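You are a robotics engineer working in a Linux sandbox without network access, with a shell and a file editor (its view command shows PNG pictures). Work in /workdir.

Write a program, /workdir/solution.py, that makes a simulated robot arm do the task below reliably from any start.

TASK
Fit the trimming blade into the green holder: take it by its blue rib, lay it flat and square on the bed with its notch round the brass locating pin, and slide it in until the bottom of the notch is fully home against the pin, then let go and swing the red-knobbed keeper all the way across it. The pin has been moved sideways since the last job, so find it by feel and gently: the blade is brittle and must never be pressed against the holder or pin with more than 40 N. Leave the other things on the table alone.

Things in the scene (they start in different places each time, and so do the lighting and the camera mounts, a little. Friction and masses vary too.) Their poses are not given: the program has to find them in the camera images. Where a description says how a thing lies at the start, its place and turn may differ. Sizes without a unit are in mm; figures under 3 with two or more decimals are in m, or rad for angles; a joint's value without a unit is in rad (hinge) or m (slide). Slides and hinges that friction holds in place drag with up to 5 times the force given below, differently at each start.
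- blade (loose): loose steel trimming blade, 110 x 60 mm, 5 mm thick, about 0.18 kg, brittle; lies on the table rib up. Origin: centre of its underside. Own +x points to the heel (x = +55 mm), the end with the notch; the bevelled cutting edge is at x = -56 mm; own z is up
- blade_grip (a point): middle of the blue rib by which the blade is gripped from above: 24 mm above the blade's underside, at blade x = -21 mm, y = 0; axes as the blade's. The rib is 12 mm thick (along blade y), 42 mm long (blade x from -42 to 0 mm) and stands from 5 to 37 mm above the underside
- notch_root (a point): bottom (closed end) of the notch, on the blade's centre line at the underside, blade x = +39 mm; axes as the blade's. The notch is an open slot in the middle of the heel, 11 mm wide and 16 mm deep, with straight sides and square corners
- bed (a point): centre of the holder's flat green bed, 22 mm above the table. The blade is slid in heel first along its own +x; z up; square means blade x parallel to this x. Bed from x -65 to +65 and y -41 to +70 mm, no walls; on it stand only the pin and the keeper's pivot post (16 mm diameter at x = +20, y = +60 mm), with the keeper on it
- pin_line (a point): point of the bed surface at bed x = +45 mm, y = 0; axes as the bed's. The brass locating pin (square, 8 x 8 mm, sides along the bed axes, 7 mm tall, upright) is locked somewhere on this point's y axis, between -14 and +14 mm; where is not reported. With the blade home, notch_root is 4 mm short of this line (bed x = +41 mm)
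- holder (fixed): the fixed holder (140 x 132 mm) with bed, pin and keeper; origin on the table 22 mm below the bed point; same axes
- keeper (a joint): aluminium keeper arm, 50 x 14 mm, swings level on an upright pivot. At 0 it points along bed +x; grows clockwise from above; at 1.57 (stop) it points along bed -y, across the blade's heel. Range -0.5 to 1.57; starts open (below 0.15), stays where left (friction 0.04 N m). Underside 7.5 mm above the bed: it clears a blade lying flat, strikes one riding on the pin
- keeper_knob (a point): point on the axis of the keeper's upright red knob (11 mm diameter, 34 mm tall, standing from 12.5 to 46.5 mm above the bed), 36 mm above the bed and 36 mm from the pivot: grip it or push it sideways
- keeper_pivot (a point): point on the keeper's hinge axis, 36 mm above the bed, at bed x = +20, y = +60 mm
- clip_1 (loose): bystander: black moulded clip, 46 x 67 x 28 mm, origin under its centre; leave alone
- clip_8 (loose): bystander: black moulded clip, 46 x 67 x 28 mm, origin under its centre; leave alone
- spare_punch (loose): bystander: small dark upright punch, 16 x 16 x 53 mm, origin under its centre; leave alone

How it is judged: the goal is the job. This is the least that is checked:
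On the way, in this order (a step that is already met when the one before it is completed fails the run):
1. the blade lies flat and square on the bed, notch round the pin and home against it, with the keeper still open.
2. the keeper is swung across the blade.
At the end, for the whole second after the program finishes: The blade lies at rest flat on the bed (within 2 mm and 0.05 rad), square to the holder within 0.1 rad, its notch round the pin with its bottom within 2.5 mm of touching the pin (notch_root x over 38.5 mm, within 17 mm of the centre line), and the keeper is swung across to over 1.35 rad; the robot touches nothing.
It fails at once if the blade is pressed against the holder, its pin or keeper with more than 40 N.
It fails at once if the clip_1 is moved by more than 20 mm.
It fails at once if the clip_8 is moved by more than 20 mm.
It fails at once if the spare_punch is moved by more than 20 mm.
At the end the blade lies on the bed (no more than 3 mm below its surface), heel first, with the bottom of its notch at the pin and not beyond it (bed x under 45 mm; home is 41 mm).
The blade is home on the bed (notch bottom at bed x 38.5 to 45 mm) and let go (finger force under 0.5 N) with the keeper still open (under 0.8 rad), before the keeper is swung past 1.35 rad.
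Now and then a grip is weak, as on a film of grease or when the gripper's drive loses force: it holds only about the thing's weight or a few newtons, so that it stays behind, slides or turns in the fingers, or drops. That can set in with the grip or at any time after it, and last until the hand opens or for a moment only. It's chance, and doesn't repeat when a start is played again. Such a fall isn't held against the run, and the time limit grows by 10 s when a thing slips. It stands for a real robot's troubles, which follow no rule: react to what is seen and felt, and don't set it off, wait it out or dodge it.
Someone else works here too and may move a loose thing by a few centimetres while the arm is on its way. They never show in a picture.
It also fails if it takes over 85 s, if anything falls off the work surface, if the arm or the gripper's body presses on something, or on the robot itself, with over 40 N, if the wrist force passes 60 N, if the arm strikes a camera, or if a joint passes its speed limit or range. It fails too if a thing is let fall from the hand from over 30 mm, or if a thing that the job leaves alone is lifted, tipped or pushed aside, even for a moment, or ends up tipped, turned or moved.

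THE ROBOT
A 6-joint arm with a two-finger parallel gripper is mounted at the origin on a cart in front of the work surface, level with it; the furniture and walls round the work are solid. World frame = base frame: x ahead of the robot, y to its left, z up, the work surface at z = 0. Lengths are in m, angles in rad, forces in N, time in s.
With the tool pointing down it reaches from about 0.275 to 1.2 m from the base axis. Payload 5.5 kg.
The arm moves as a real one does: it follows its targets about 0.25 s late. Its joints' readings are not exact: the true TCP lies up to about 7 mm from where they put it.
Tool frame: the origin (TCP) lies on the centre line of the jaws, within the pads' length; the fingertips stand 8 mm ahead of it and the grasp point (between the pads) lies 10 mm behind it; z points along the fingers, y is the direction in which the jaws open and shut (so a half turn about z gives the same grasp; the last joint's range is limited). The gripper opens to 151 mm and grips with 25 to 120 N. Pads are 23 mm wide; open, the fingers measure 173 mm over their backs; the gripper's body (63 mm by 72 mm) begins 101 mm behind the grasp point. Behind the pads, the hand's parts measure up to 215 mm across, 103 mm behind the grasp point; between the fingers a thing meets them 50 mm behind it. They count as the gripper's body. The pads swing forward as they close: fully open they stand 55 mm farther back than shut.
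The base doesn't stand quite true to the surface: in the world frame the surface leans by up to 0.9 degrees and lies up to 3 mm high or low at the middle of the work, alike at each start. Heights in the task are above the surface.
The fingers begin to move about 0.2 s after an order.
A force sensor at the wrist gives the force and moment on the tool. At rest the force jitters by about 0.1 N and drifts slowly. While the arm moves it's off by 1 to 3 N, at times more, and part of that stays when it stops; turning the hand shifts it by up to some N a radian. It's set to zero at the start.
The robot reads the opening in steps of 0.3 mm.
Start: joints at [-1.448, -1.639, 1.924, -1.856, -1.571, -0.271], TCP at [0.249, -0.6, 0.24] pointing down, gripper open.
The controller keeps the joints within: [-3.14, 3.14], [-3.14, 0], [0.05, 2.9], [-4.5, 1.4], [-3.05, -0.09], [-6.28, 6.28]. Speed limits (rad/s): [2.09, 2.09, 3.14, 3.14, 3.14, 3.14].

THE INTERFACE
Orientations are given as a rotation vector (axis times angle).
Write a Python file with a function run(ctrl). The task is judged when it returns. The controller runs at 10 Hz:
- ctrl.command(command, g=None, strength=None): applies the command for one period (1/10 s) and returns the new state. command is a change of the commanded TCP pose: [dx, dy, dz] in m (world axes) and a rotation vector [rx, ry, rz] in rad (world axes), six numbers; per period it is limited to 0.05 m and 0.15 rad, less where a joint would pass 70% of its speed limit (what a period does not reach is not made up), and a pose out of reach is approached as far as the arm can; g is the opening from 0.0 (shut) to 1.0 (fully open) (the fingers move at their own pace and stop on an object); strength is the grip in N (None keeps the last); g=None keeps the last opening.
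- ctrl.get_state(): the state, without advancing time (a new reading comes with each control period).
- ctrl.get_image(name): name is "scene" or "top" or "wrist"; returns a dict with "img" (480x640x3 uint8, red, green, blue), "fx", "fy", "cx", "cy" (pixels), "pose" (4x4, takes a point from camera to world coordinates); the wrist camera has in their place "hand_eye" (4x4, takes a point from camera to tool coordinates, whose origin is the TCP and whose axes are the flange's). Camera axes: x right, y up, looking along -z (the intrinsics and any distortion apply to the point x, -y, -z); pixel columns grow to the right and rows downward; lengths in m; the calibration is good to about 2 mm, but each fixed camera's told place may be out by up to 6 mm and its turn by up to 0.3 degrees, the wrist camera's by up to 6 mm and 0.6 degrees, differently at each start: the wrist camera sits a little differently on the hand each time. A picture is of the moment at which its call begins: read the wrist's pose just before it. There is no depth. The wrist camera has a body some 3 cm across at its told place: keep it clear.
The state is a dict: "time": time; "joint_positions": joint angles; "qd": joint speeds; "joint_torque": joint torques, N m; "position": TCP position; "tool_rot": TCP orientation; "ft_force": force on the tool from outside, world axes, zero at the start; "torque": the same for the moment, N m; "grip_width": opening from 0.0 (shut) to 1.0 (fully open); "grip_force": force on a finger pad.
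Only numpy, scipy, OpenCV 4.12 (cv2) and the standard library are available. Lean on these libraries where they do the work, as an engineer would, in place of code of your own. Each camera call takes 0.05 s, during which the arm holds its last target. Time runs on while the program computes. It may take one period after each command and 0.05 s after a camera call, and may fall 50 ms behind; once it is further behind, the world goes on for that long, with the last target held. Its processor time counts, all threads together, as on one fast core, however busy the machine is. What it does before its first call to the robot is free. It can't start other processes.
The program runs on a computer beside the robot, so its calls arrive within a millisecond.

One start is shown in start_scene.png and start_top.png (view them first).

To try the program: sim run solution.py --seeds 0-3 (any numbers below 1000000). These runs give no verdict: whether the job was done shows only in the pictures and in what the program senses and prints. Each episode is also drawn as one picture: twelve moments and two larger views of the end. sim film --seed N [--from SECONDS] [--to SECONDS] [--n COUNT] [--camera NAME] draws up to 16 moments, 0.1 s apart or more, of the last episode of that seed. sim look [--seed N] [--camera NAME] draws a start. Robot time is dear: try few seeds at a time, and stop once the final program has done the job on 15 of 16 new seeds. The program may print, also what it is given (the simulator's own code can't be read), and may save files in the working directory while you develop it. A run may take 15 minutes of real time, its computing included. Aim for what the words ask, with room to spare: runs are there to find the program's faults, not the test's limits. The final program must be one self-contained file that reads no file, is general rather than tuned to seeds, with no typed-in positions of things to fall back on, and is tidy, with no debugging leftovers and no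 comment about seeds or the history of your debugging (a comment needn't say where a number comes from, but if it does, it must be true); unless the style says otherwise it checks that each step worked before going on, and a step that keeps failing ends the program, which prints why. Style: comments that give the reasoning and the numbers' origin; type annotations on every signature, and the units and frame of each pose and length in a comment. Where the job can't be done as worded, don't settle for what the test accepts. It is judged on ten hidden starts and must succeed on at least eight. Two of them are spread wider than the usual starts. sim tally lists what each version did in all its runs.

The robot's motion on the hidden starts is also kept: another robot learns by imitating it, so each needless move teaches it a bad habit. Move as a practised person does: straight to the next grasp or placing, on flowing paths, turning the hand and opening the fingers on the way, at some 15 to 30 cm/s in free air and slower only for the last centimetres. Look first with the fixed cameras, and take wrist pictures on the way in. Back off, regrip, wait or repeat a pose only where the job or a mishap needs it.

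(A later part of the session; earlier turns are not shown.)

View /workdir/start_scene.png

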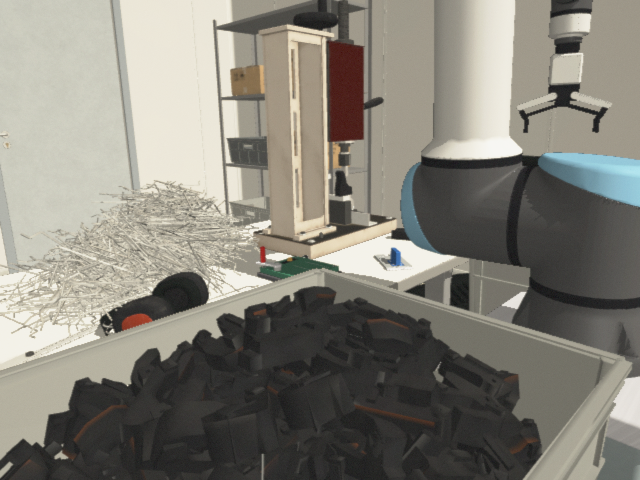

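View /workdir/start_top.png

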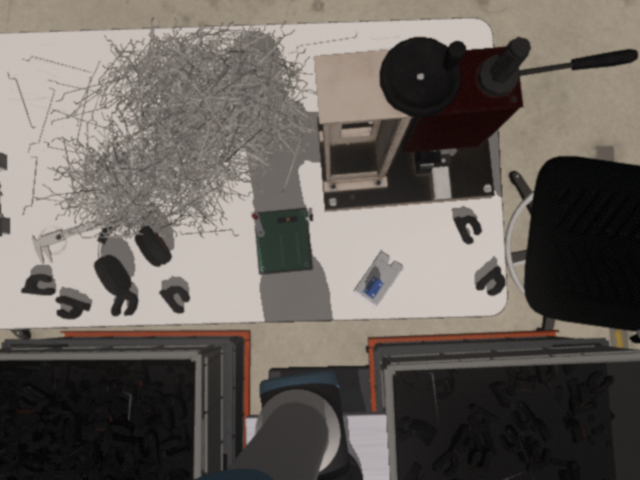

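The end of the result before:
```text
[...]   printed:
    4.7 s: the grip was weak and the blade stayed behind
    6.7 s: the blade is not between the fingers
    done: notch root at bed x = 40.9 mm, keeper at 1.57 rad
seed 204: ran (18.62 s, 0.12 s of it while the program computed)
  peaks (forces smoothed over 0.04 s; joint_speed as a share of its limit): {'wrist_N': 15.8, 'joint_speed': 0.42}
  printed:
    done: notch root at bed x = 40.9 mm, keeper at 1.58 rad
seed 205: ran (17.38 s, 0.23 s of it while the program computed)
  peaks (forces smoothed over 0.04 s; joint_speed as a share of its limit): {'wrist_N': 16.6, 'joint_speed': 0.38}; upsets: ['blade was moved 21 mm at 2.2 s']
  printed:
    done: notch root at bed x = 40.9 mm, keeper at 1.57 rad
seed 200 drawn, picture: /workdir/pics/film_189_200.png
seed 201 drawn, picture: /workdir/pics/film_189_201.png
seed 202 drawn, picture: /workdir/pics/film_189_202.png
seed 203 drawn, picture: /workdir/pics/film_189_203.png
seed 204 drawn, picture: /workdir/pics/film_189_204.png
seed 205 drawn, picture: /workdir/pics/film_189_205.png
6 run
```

```bash
cd /workdir && cat > dev/ends.py <<'E'
import sys,glob,cv2,numpy as np
ims=[]
for s in sys.argv[1:]:
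    f=max(glob.glob(f'pics/film_*_{s}.png'),key=lambda f:int(f.split('_')[1]))
    i=cv2.imread(f)[675:,:].copy();i=np.hstack([cv2.resize(i[40:340,150:480],(495,450)),i[:,700:1150]])
    cv2.putText(i,s,(10,30),0,1,(0,0,255),2);ims.append(i)
while len(ims)%2: ims.append(0*ims[0])
cv2.imwrite('m.png',np.vstack([np.hstack(ims[k:k+2]) for k in range(0,len(ims),2)]))
E
python3 dev/ends.py 200 201 202 203 204 205; sim film --seed 203 --from 4 --to 9 --n 16 --camera wrist
```

View /workdir/m.png

```text
picture: /workdir/pics/part_0_203.png
```

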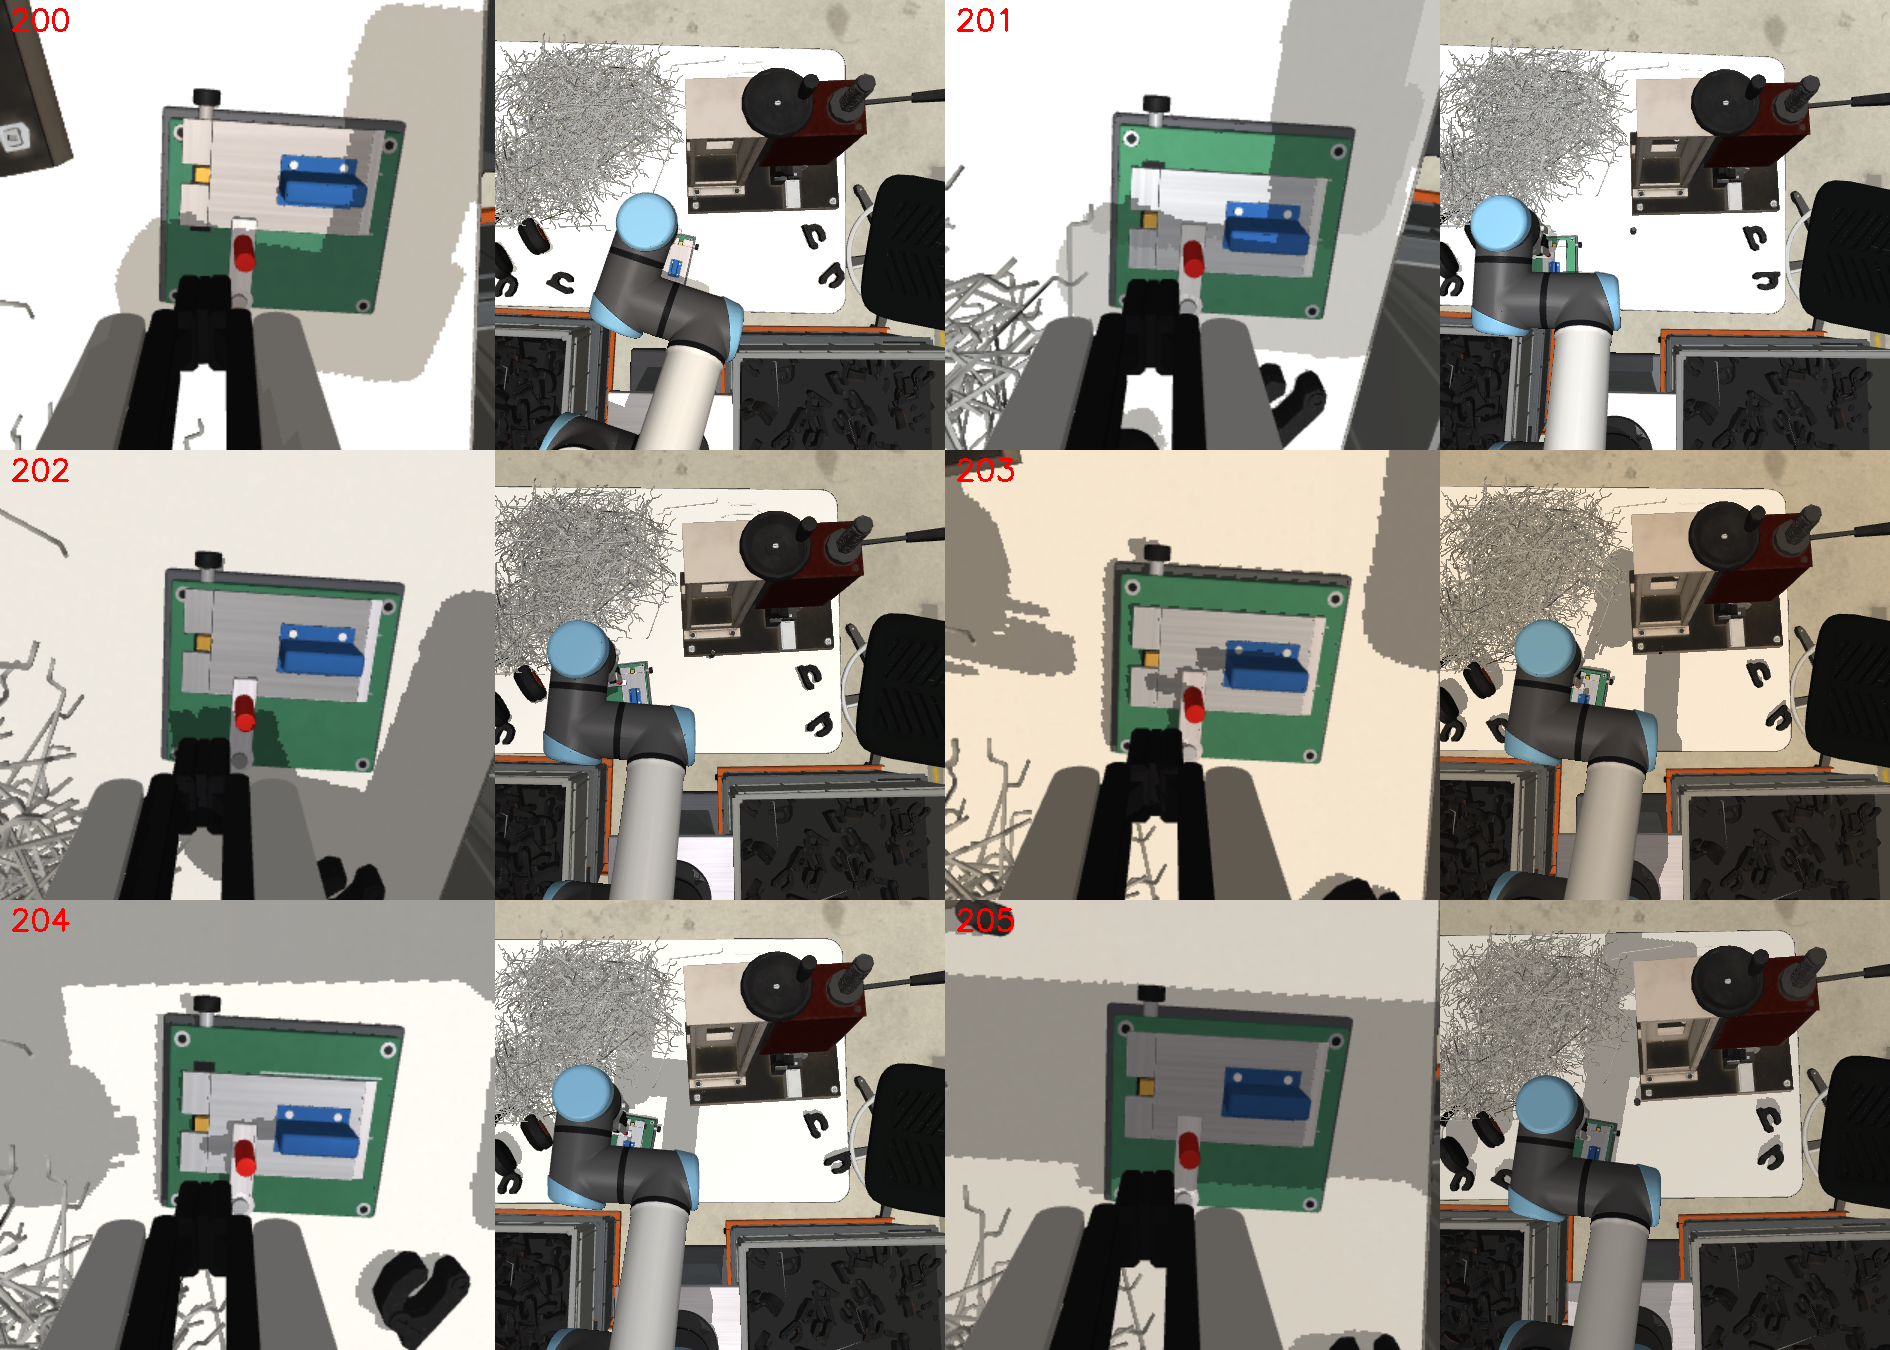

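View /workdir/pics/part_0_203.png

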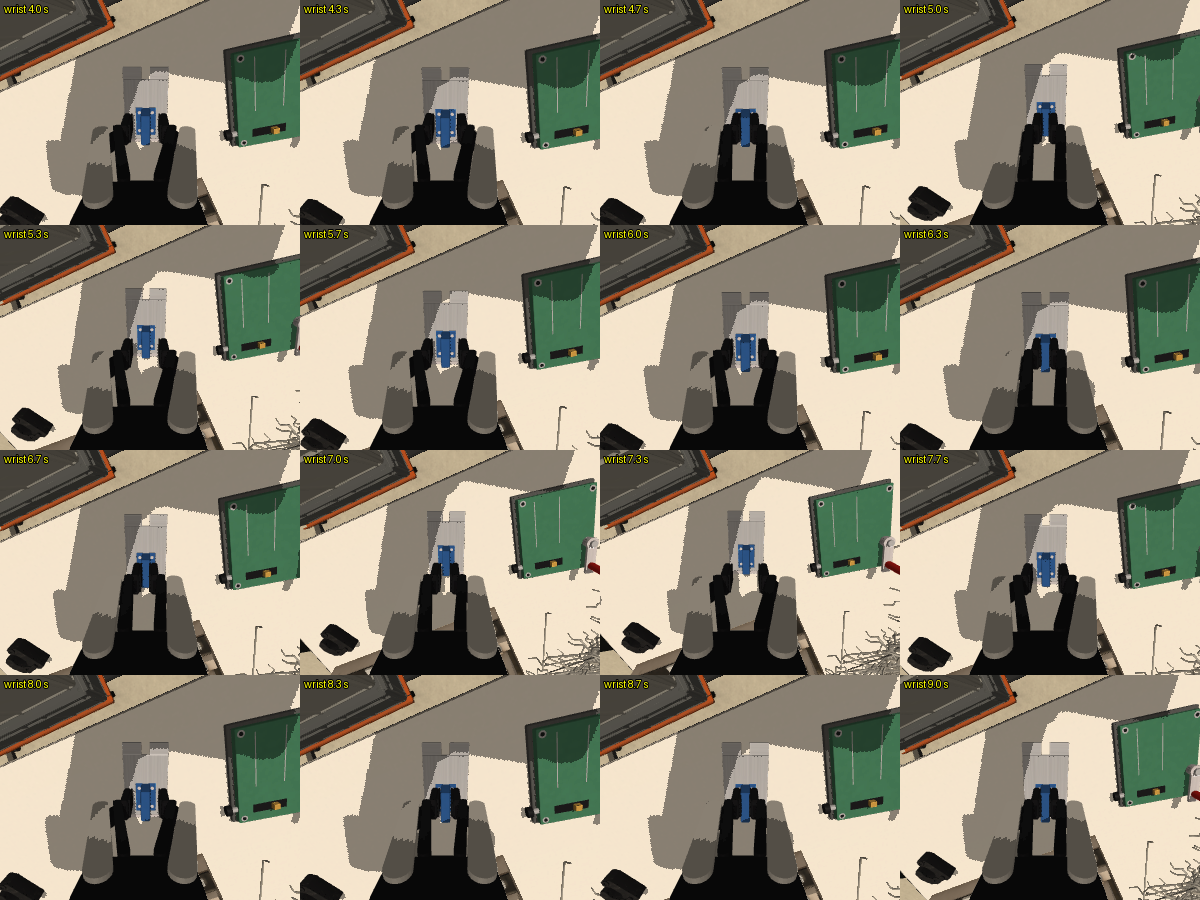

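```bash
cd /workdir && sim run solution.py --seeds 206-210 | grep -v drawn; sim run solution.py --seeds 211-215 | grep -v drawn; python3 dev/ends.py 206 207 208 209 210 211 212 213 214 215
```

View /workdir/m.png

```text
seed 206: ran (18.27 s, 0.22 s of it while the program computed)
  peaks (forces smoothed over 0.04 s; joint_speed as a share of its limit): {'wrist_N': 17.55, 'joint_speed': 0.42}; upsets: ['blade was moved 22 mm at 2.3 s']
  printed:
    done: notch root at bed x = 40.9 mm, keeper at 1.58 rad
seed 207: ran (21.42 s, 0.57 s of it while the program computed)
  peaks (forces smoothed over 0.04 s; joint_speed as a share of its limit): {'wrist_N': 16.72, 'joint_speed': 0.43}; upsets: ['blade was moved 16 mm at 2.5 s']
  printed:
    5.6 s: the grip was weak and the blade stayed behind
    done: notch root at bed x = 40.8 mm, keeper at 1.58 rad
seed 208: ran (1.35 s)
  peaks (forces smoothed over 0.04 s; joint_speed as a share of its limit): {'wrist_N': 0.04, 'joint_speed': 0.0}
  printed:
    stopped: the top camera does not show the blade's blue rib
seed 209: ran (18.07 s, 0.12 s of it while the program computed)
  peaks (forces smoothed over 0.04 s; joint_speed as a share of its limit): {'wrist_N': 17.86, 'joint_speed': 0.48}
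  printed:
    done: notch root at bed x = 40.8 mm, keeper at 1.57 rad
seed 210: ran (19.07 s, 0.38 s of it while the program computed)
  peaks (forces smoothed over 0.04 s; joint_speed as a share of its limit): {'wrist_N': 16.39, 'joint_speed': 0.47}; upsets: ['blade was moved 23 mm at 3.2 s']
  printed:
    done: notch root at bed x = 40.7 mm, keeper at 1.58 rad
5 run
seed 211: ran (23.89 s, 0.29 s of it while the program computed)
  peaks (forces smoothed over 0.04 s; joint_speed as a share of its limit): {'wrist_N': 11.12, 'joint_speed': 0.47}; upsets: ['blade was moved 22 mm at 2.9 s']
  printed:
    6.0 s: the blade is not between the fingers
    8.8 s: the blade is not between the fingers
    done: notch root at bed x = 40.8 mm, keeper at 1.57 rad
seed 212: ran (19.77 s, 0.47 s of it while the program computed)
  peaks (forces smoothed over 0.04 s; joint_speed as a share of its limit): {'wrist_N': 14.36, 'joint_speed': 0.37}
  printed:
    3.9 s: the blade is not between the fingers
    done: notch root at bed x = 40.8 mm, keeper at 1.57 rad
seed 213: ran (17.82 s, 0.17 s of it while the program computed)
  peaks (forces smoothed over 0.04 s; joint_speed as a share of its limit): {'wrist_N': 14.77, 'joint_speed': 0.39}
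  printed:
    done: notch root at bed x = 40.9 mm, keeper at 1.58 rad
seed 214: ran (17.87 s, 0.22 s of it while the program computed)
  peaks (forces smoothed over 0.04 s; joint_speed as a share of its limit): {'wrist_N': 16.15, 'joint_speed': 0.44}; upsets: ['blade was moved 24 mm at 2.9 s']
  printed:
    done: notch root at bed x = 40.9 mm, keeper at 1.56 rad
seed 215: ran (18.85 s, 0.2 s of it while the program computed)
  peaks (forces smoothed over 0.04 s; joint_speed as a share of its limit): {'wrist_N': 15.45, 'joint_speed': 0.38}; upsets: ['blade was moved 25 mm at 1.6 s']
  printed:
    4.1 s: the grip was weak and the blade stayed behind
    done: notch root at bed x = 40.6 mm, keeper at 1.58 rad
5 run
Traceback (most recent call last):
  File "/workdir/dev/ends.py", line 4, in <module>
    f=max(glob.glob(f'pics/film_*_{s}.png'),key=lambda f:int(f.split('_')[1]))
ValueError: max() iterable argument is empty
```

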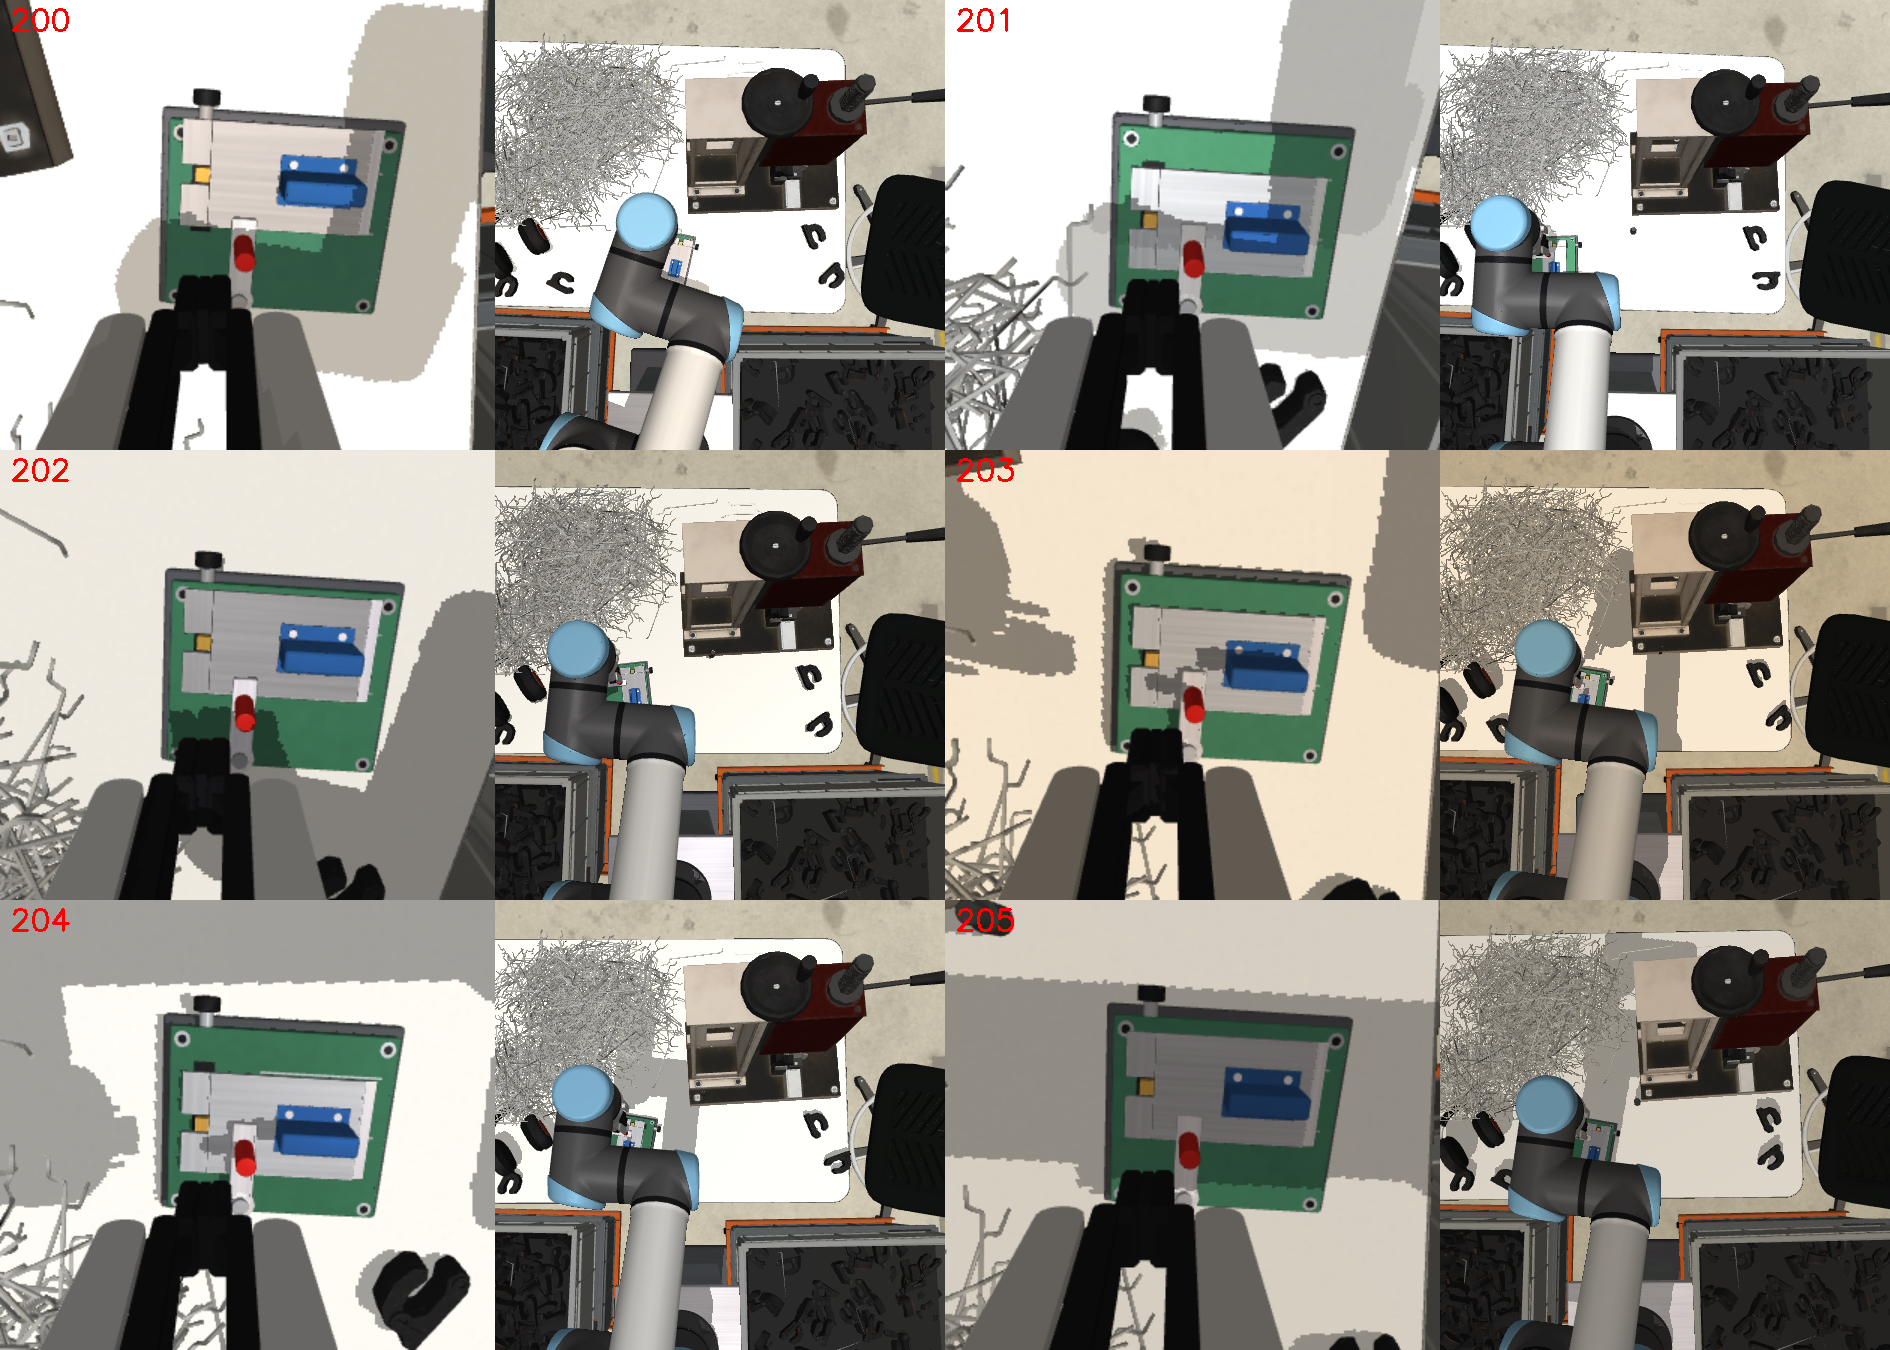

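```bash
cd /workdir && ls pics | grep -E '_2(0[6-9]|1[0-5])\.png'; sim look --seed 208 --camera top; sim film --seed 211 --from 5 --to 10 --n 16 --camera wrist; sim tally | tail -3
```

```text
film_194_206.png
film_194_207.png
film_194_209.png
film_194_210.png
film_199_211.png
film_199_212.png
film_199_213.png
film_199_214.png
film_199_215.png
picture: /workdir/pics/look_1.png
picture: /workdir/pics/part_1_211.png
version 22, dev/run.py: 1 runs, on seeds 144; peak wrist force 16 N, highest fall 39 mm, largest shift of a thing to be left alone 0 mm
version 23, dev/run.py: 4 runs, on seeds 148-151; peak wrist force 16 N, highest fall 0 mm, largest shift of a thing to be left alone 0 mm
version 24, solution.py as it stands: 16 runs, on seeds 200-215; peak wrist force 18 N, highest fall 20 mm, largest shift of a thing to be left alone 0 mm
```

View /workdir/pics/look_1.png

View /workdir/pics/part_1_211.png

```bash
cd /workdir && python3 dev/ends.py 206 207 209 210 211 212 213 214 215
```

View /workdir/m.png

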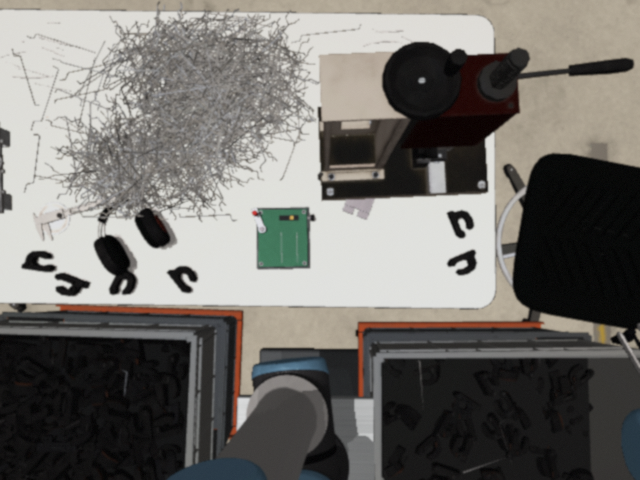

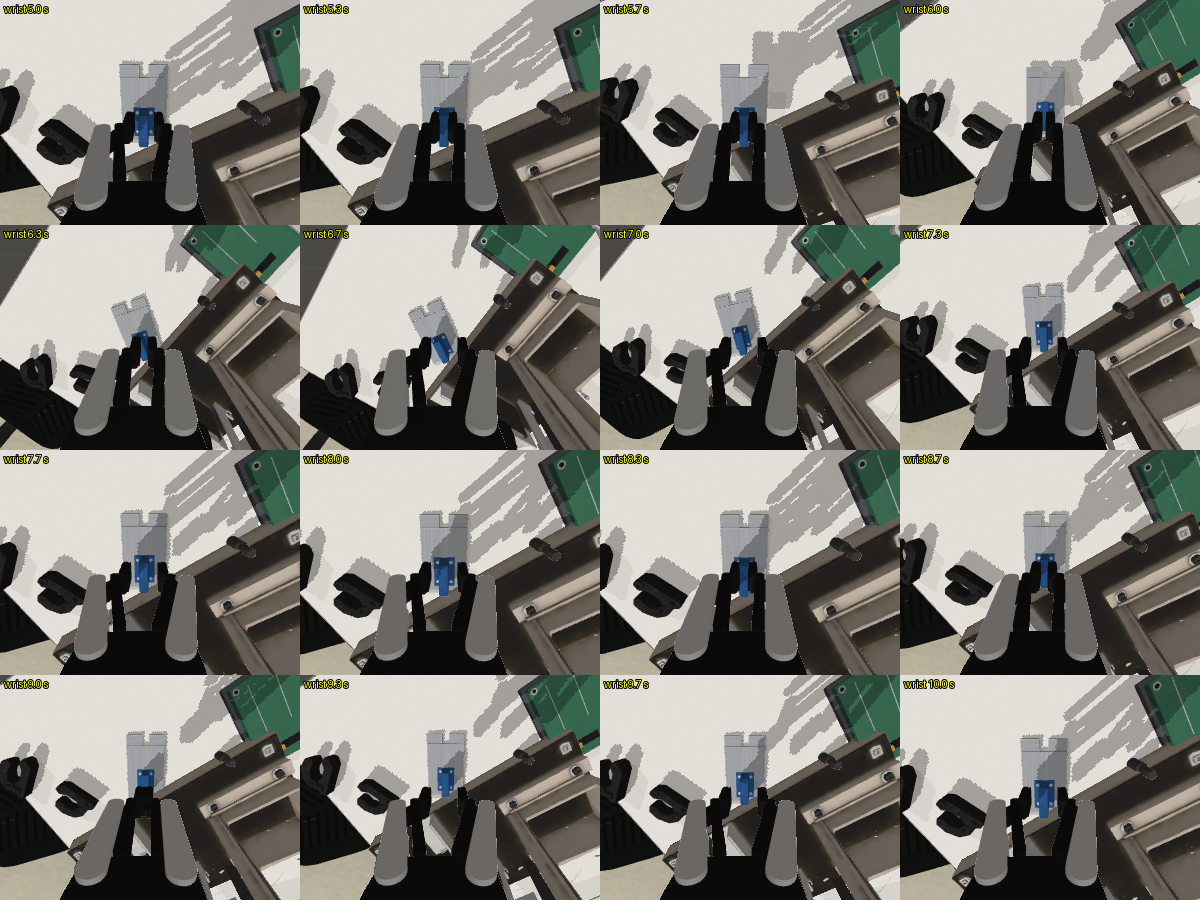

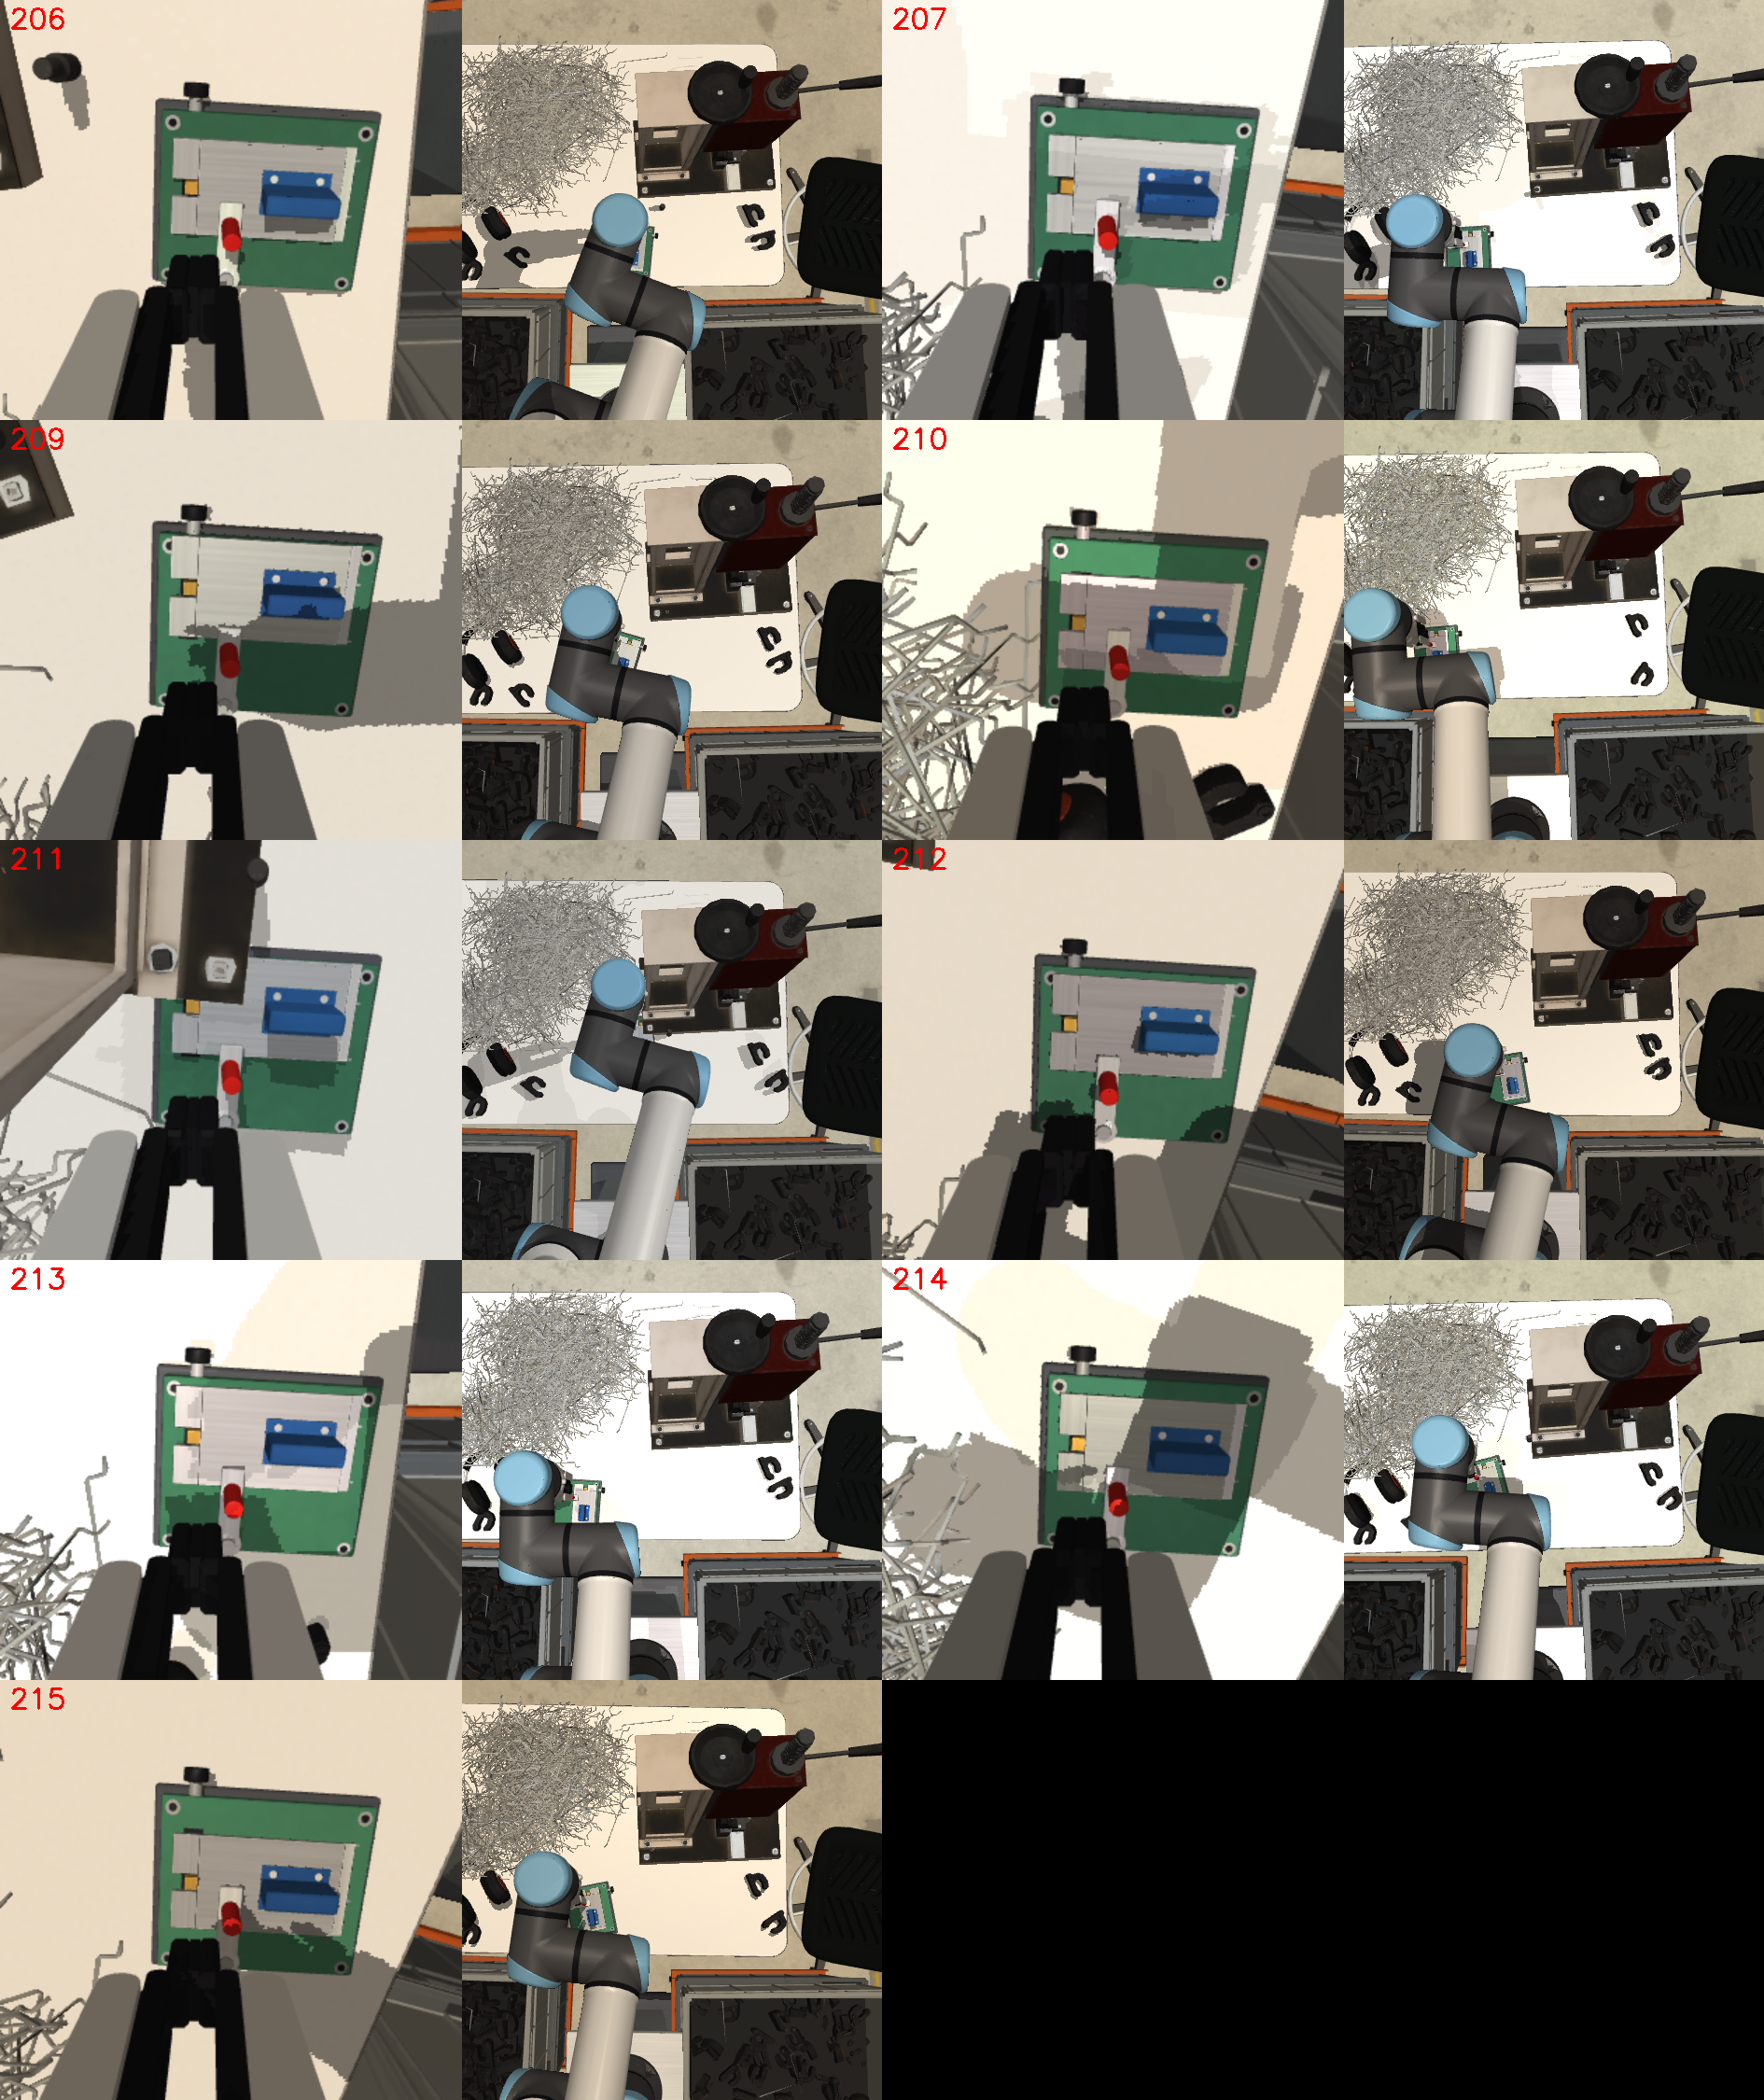

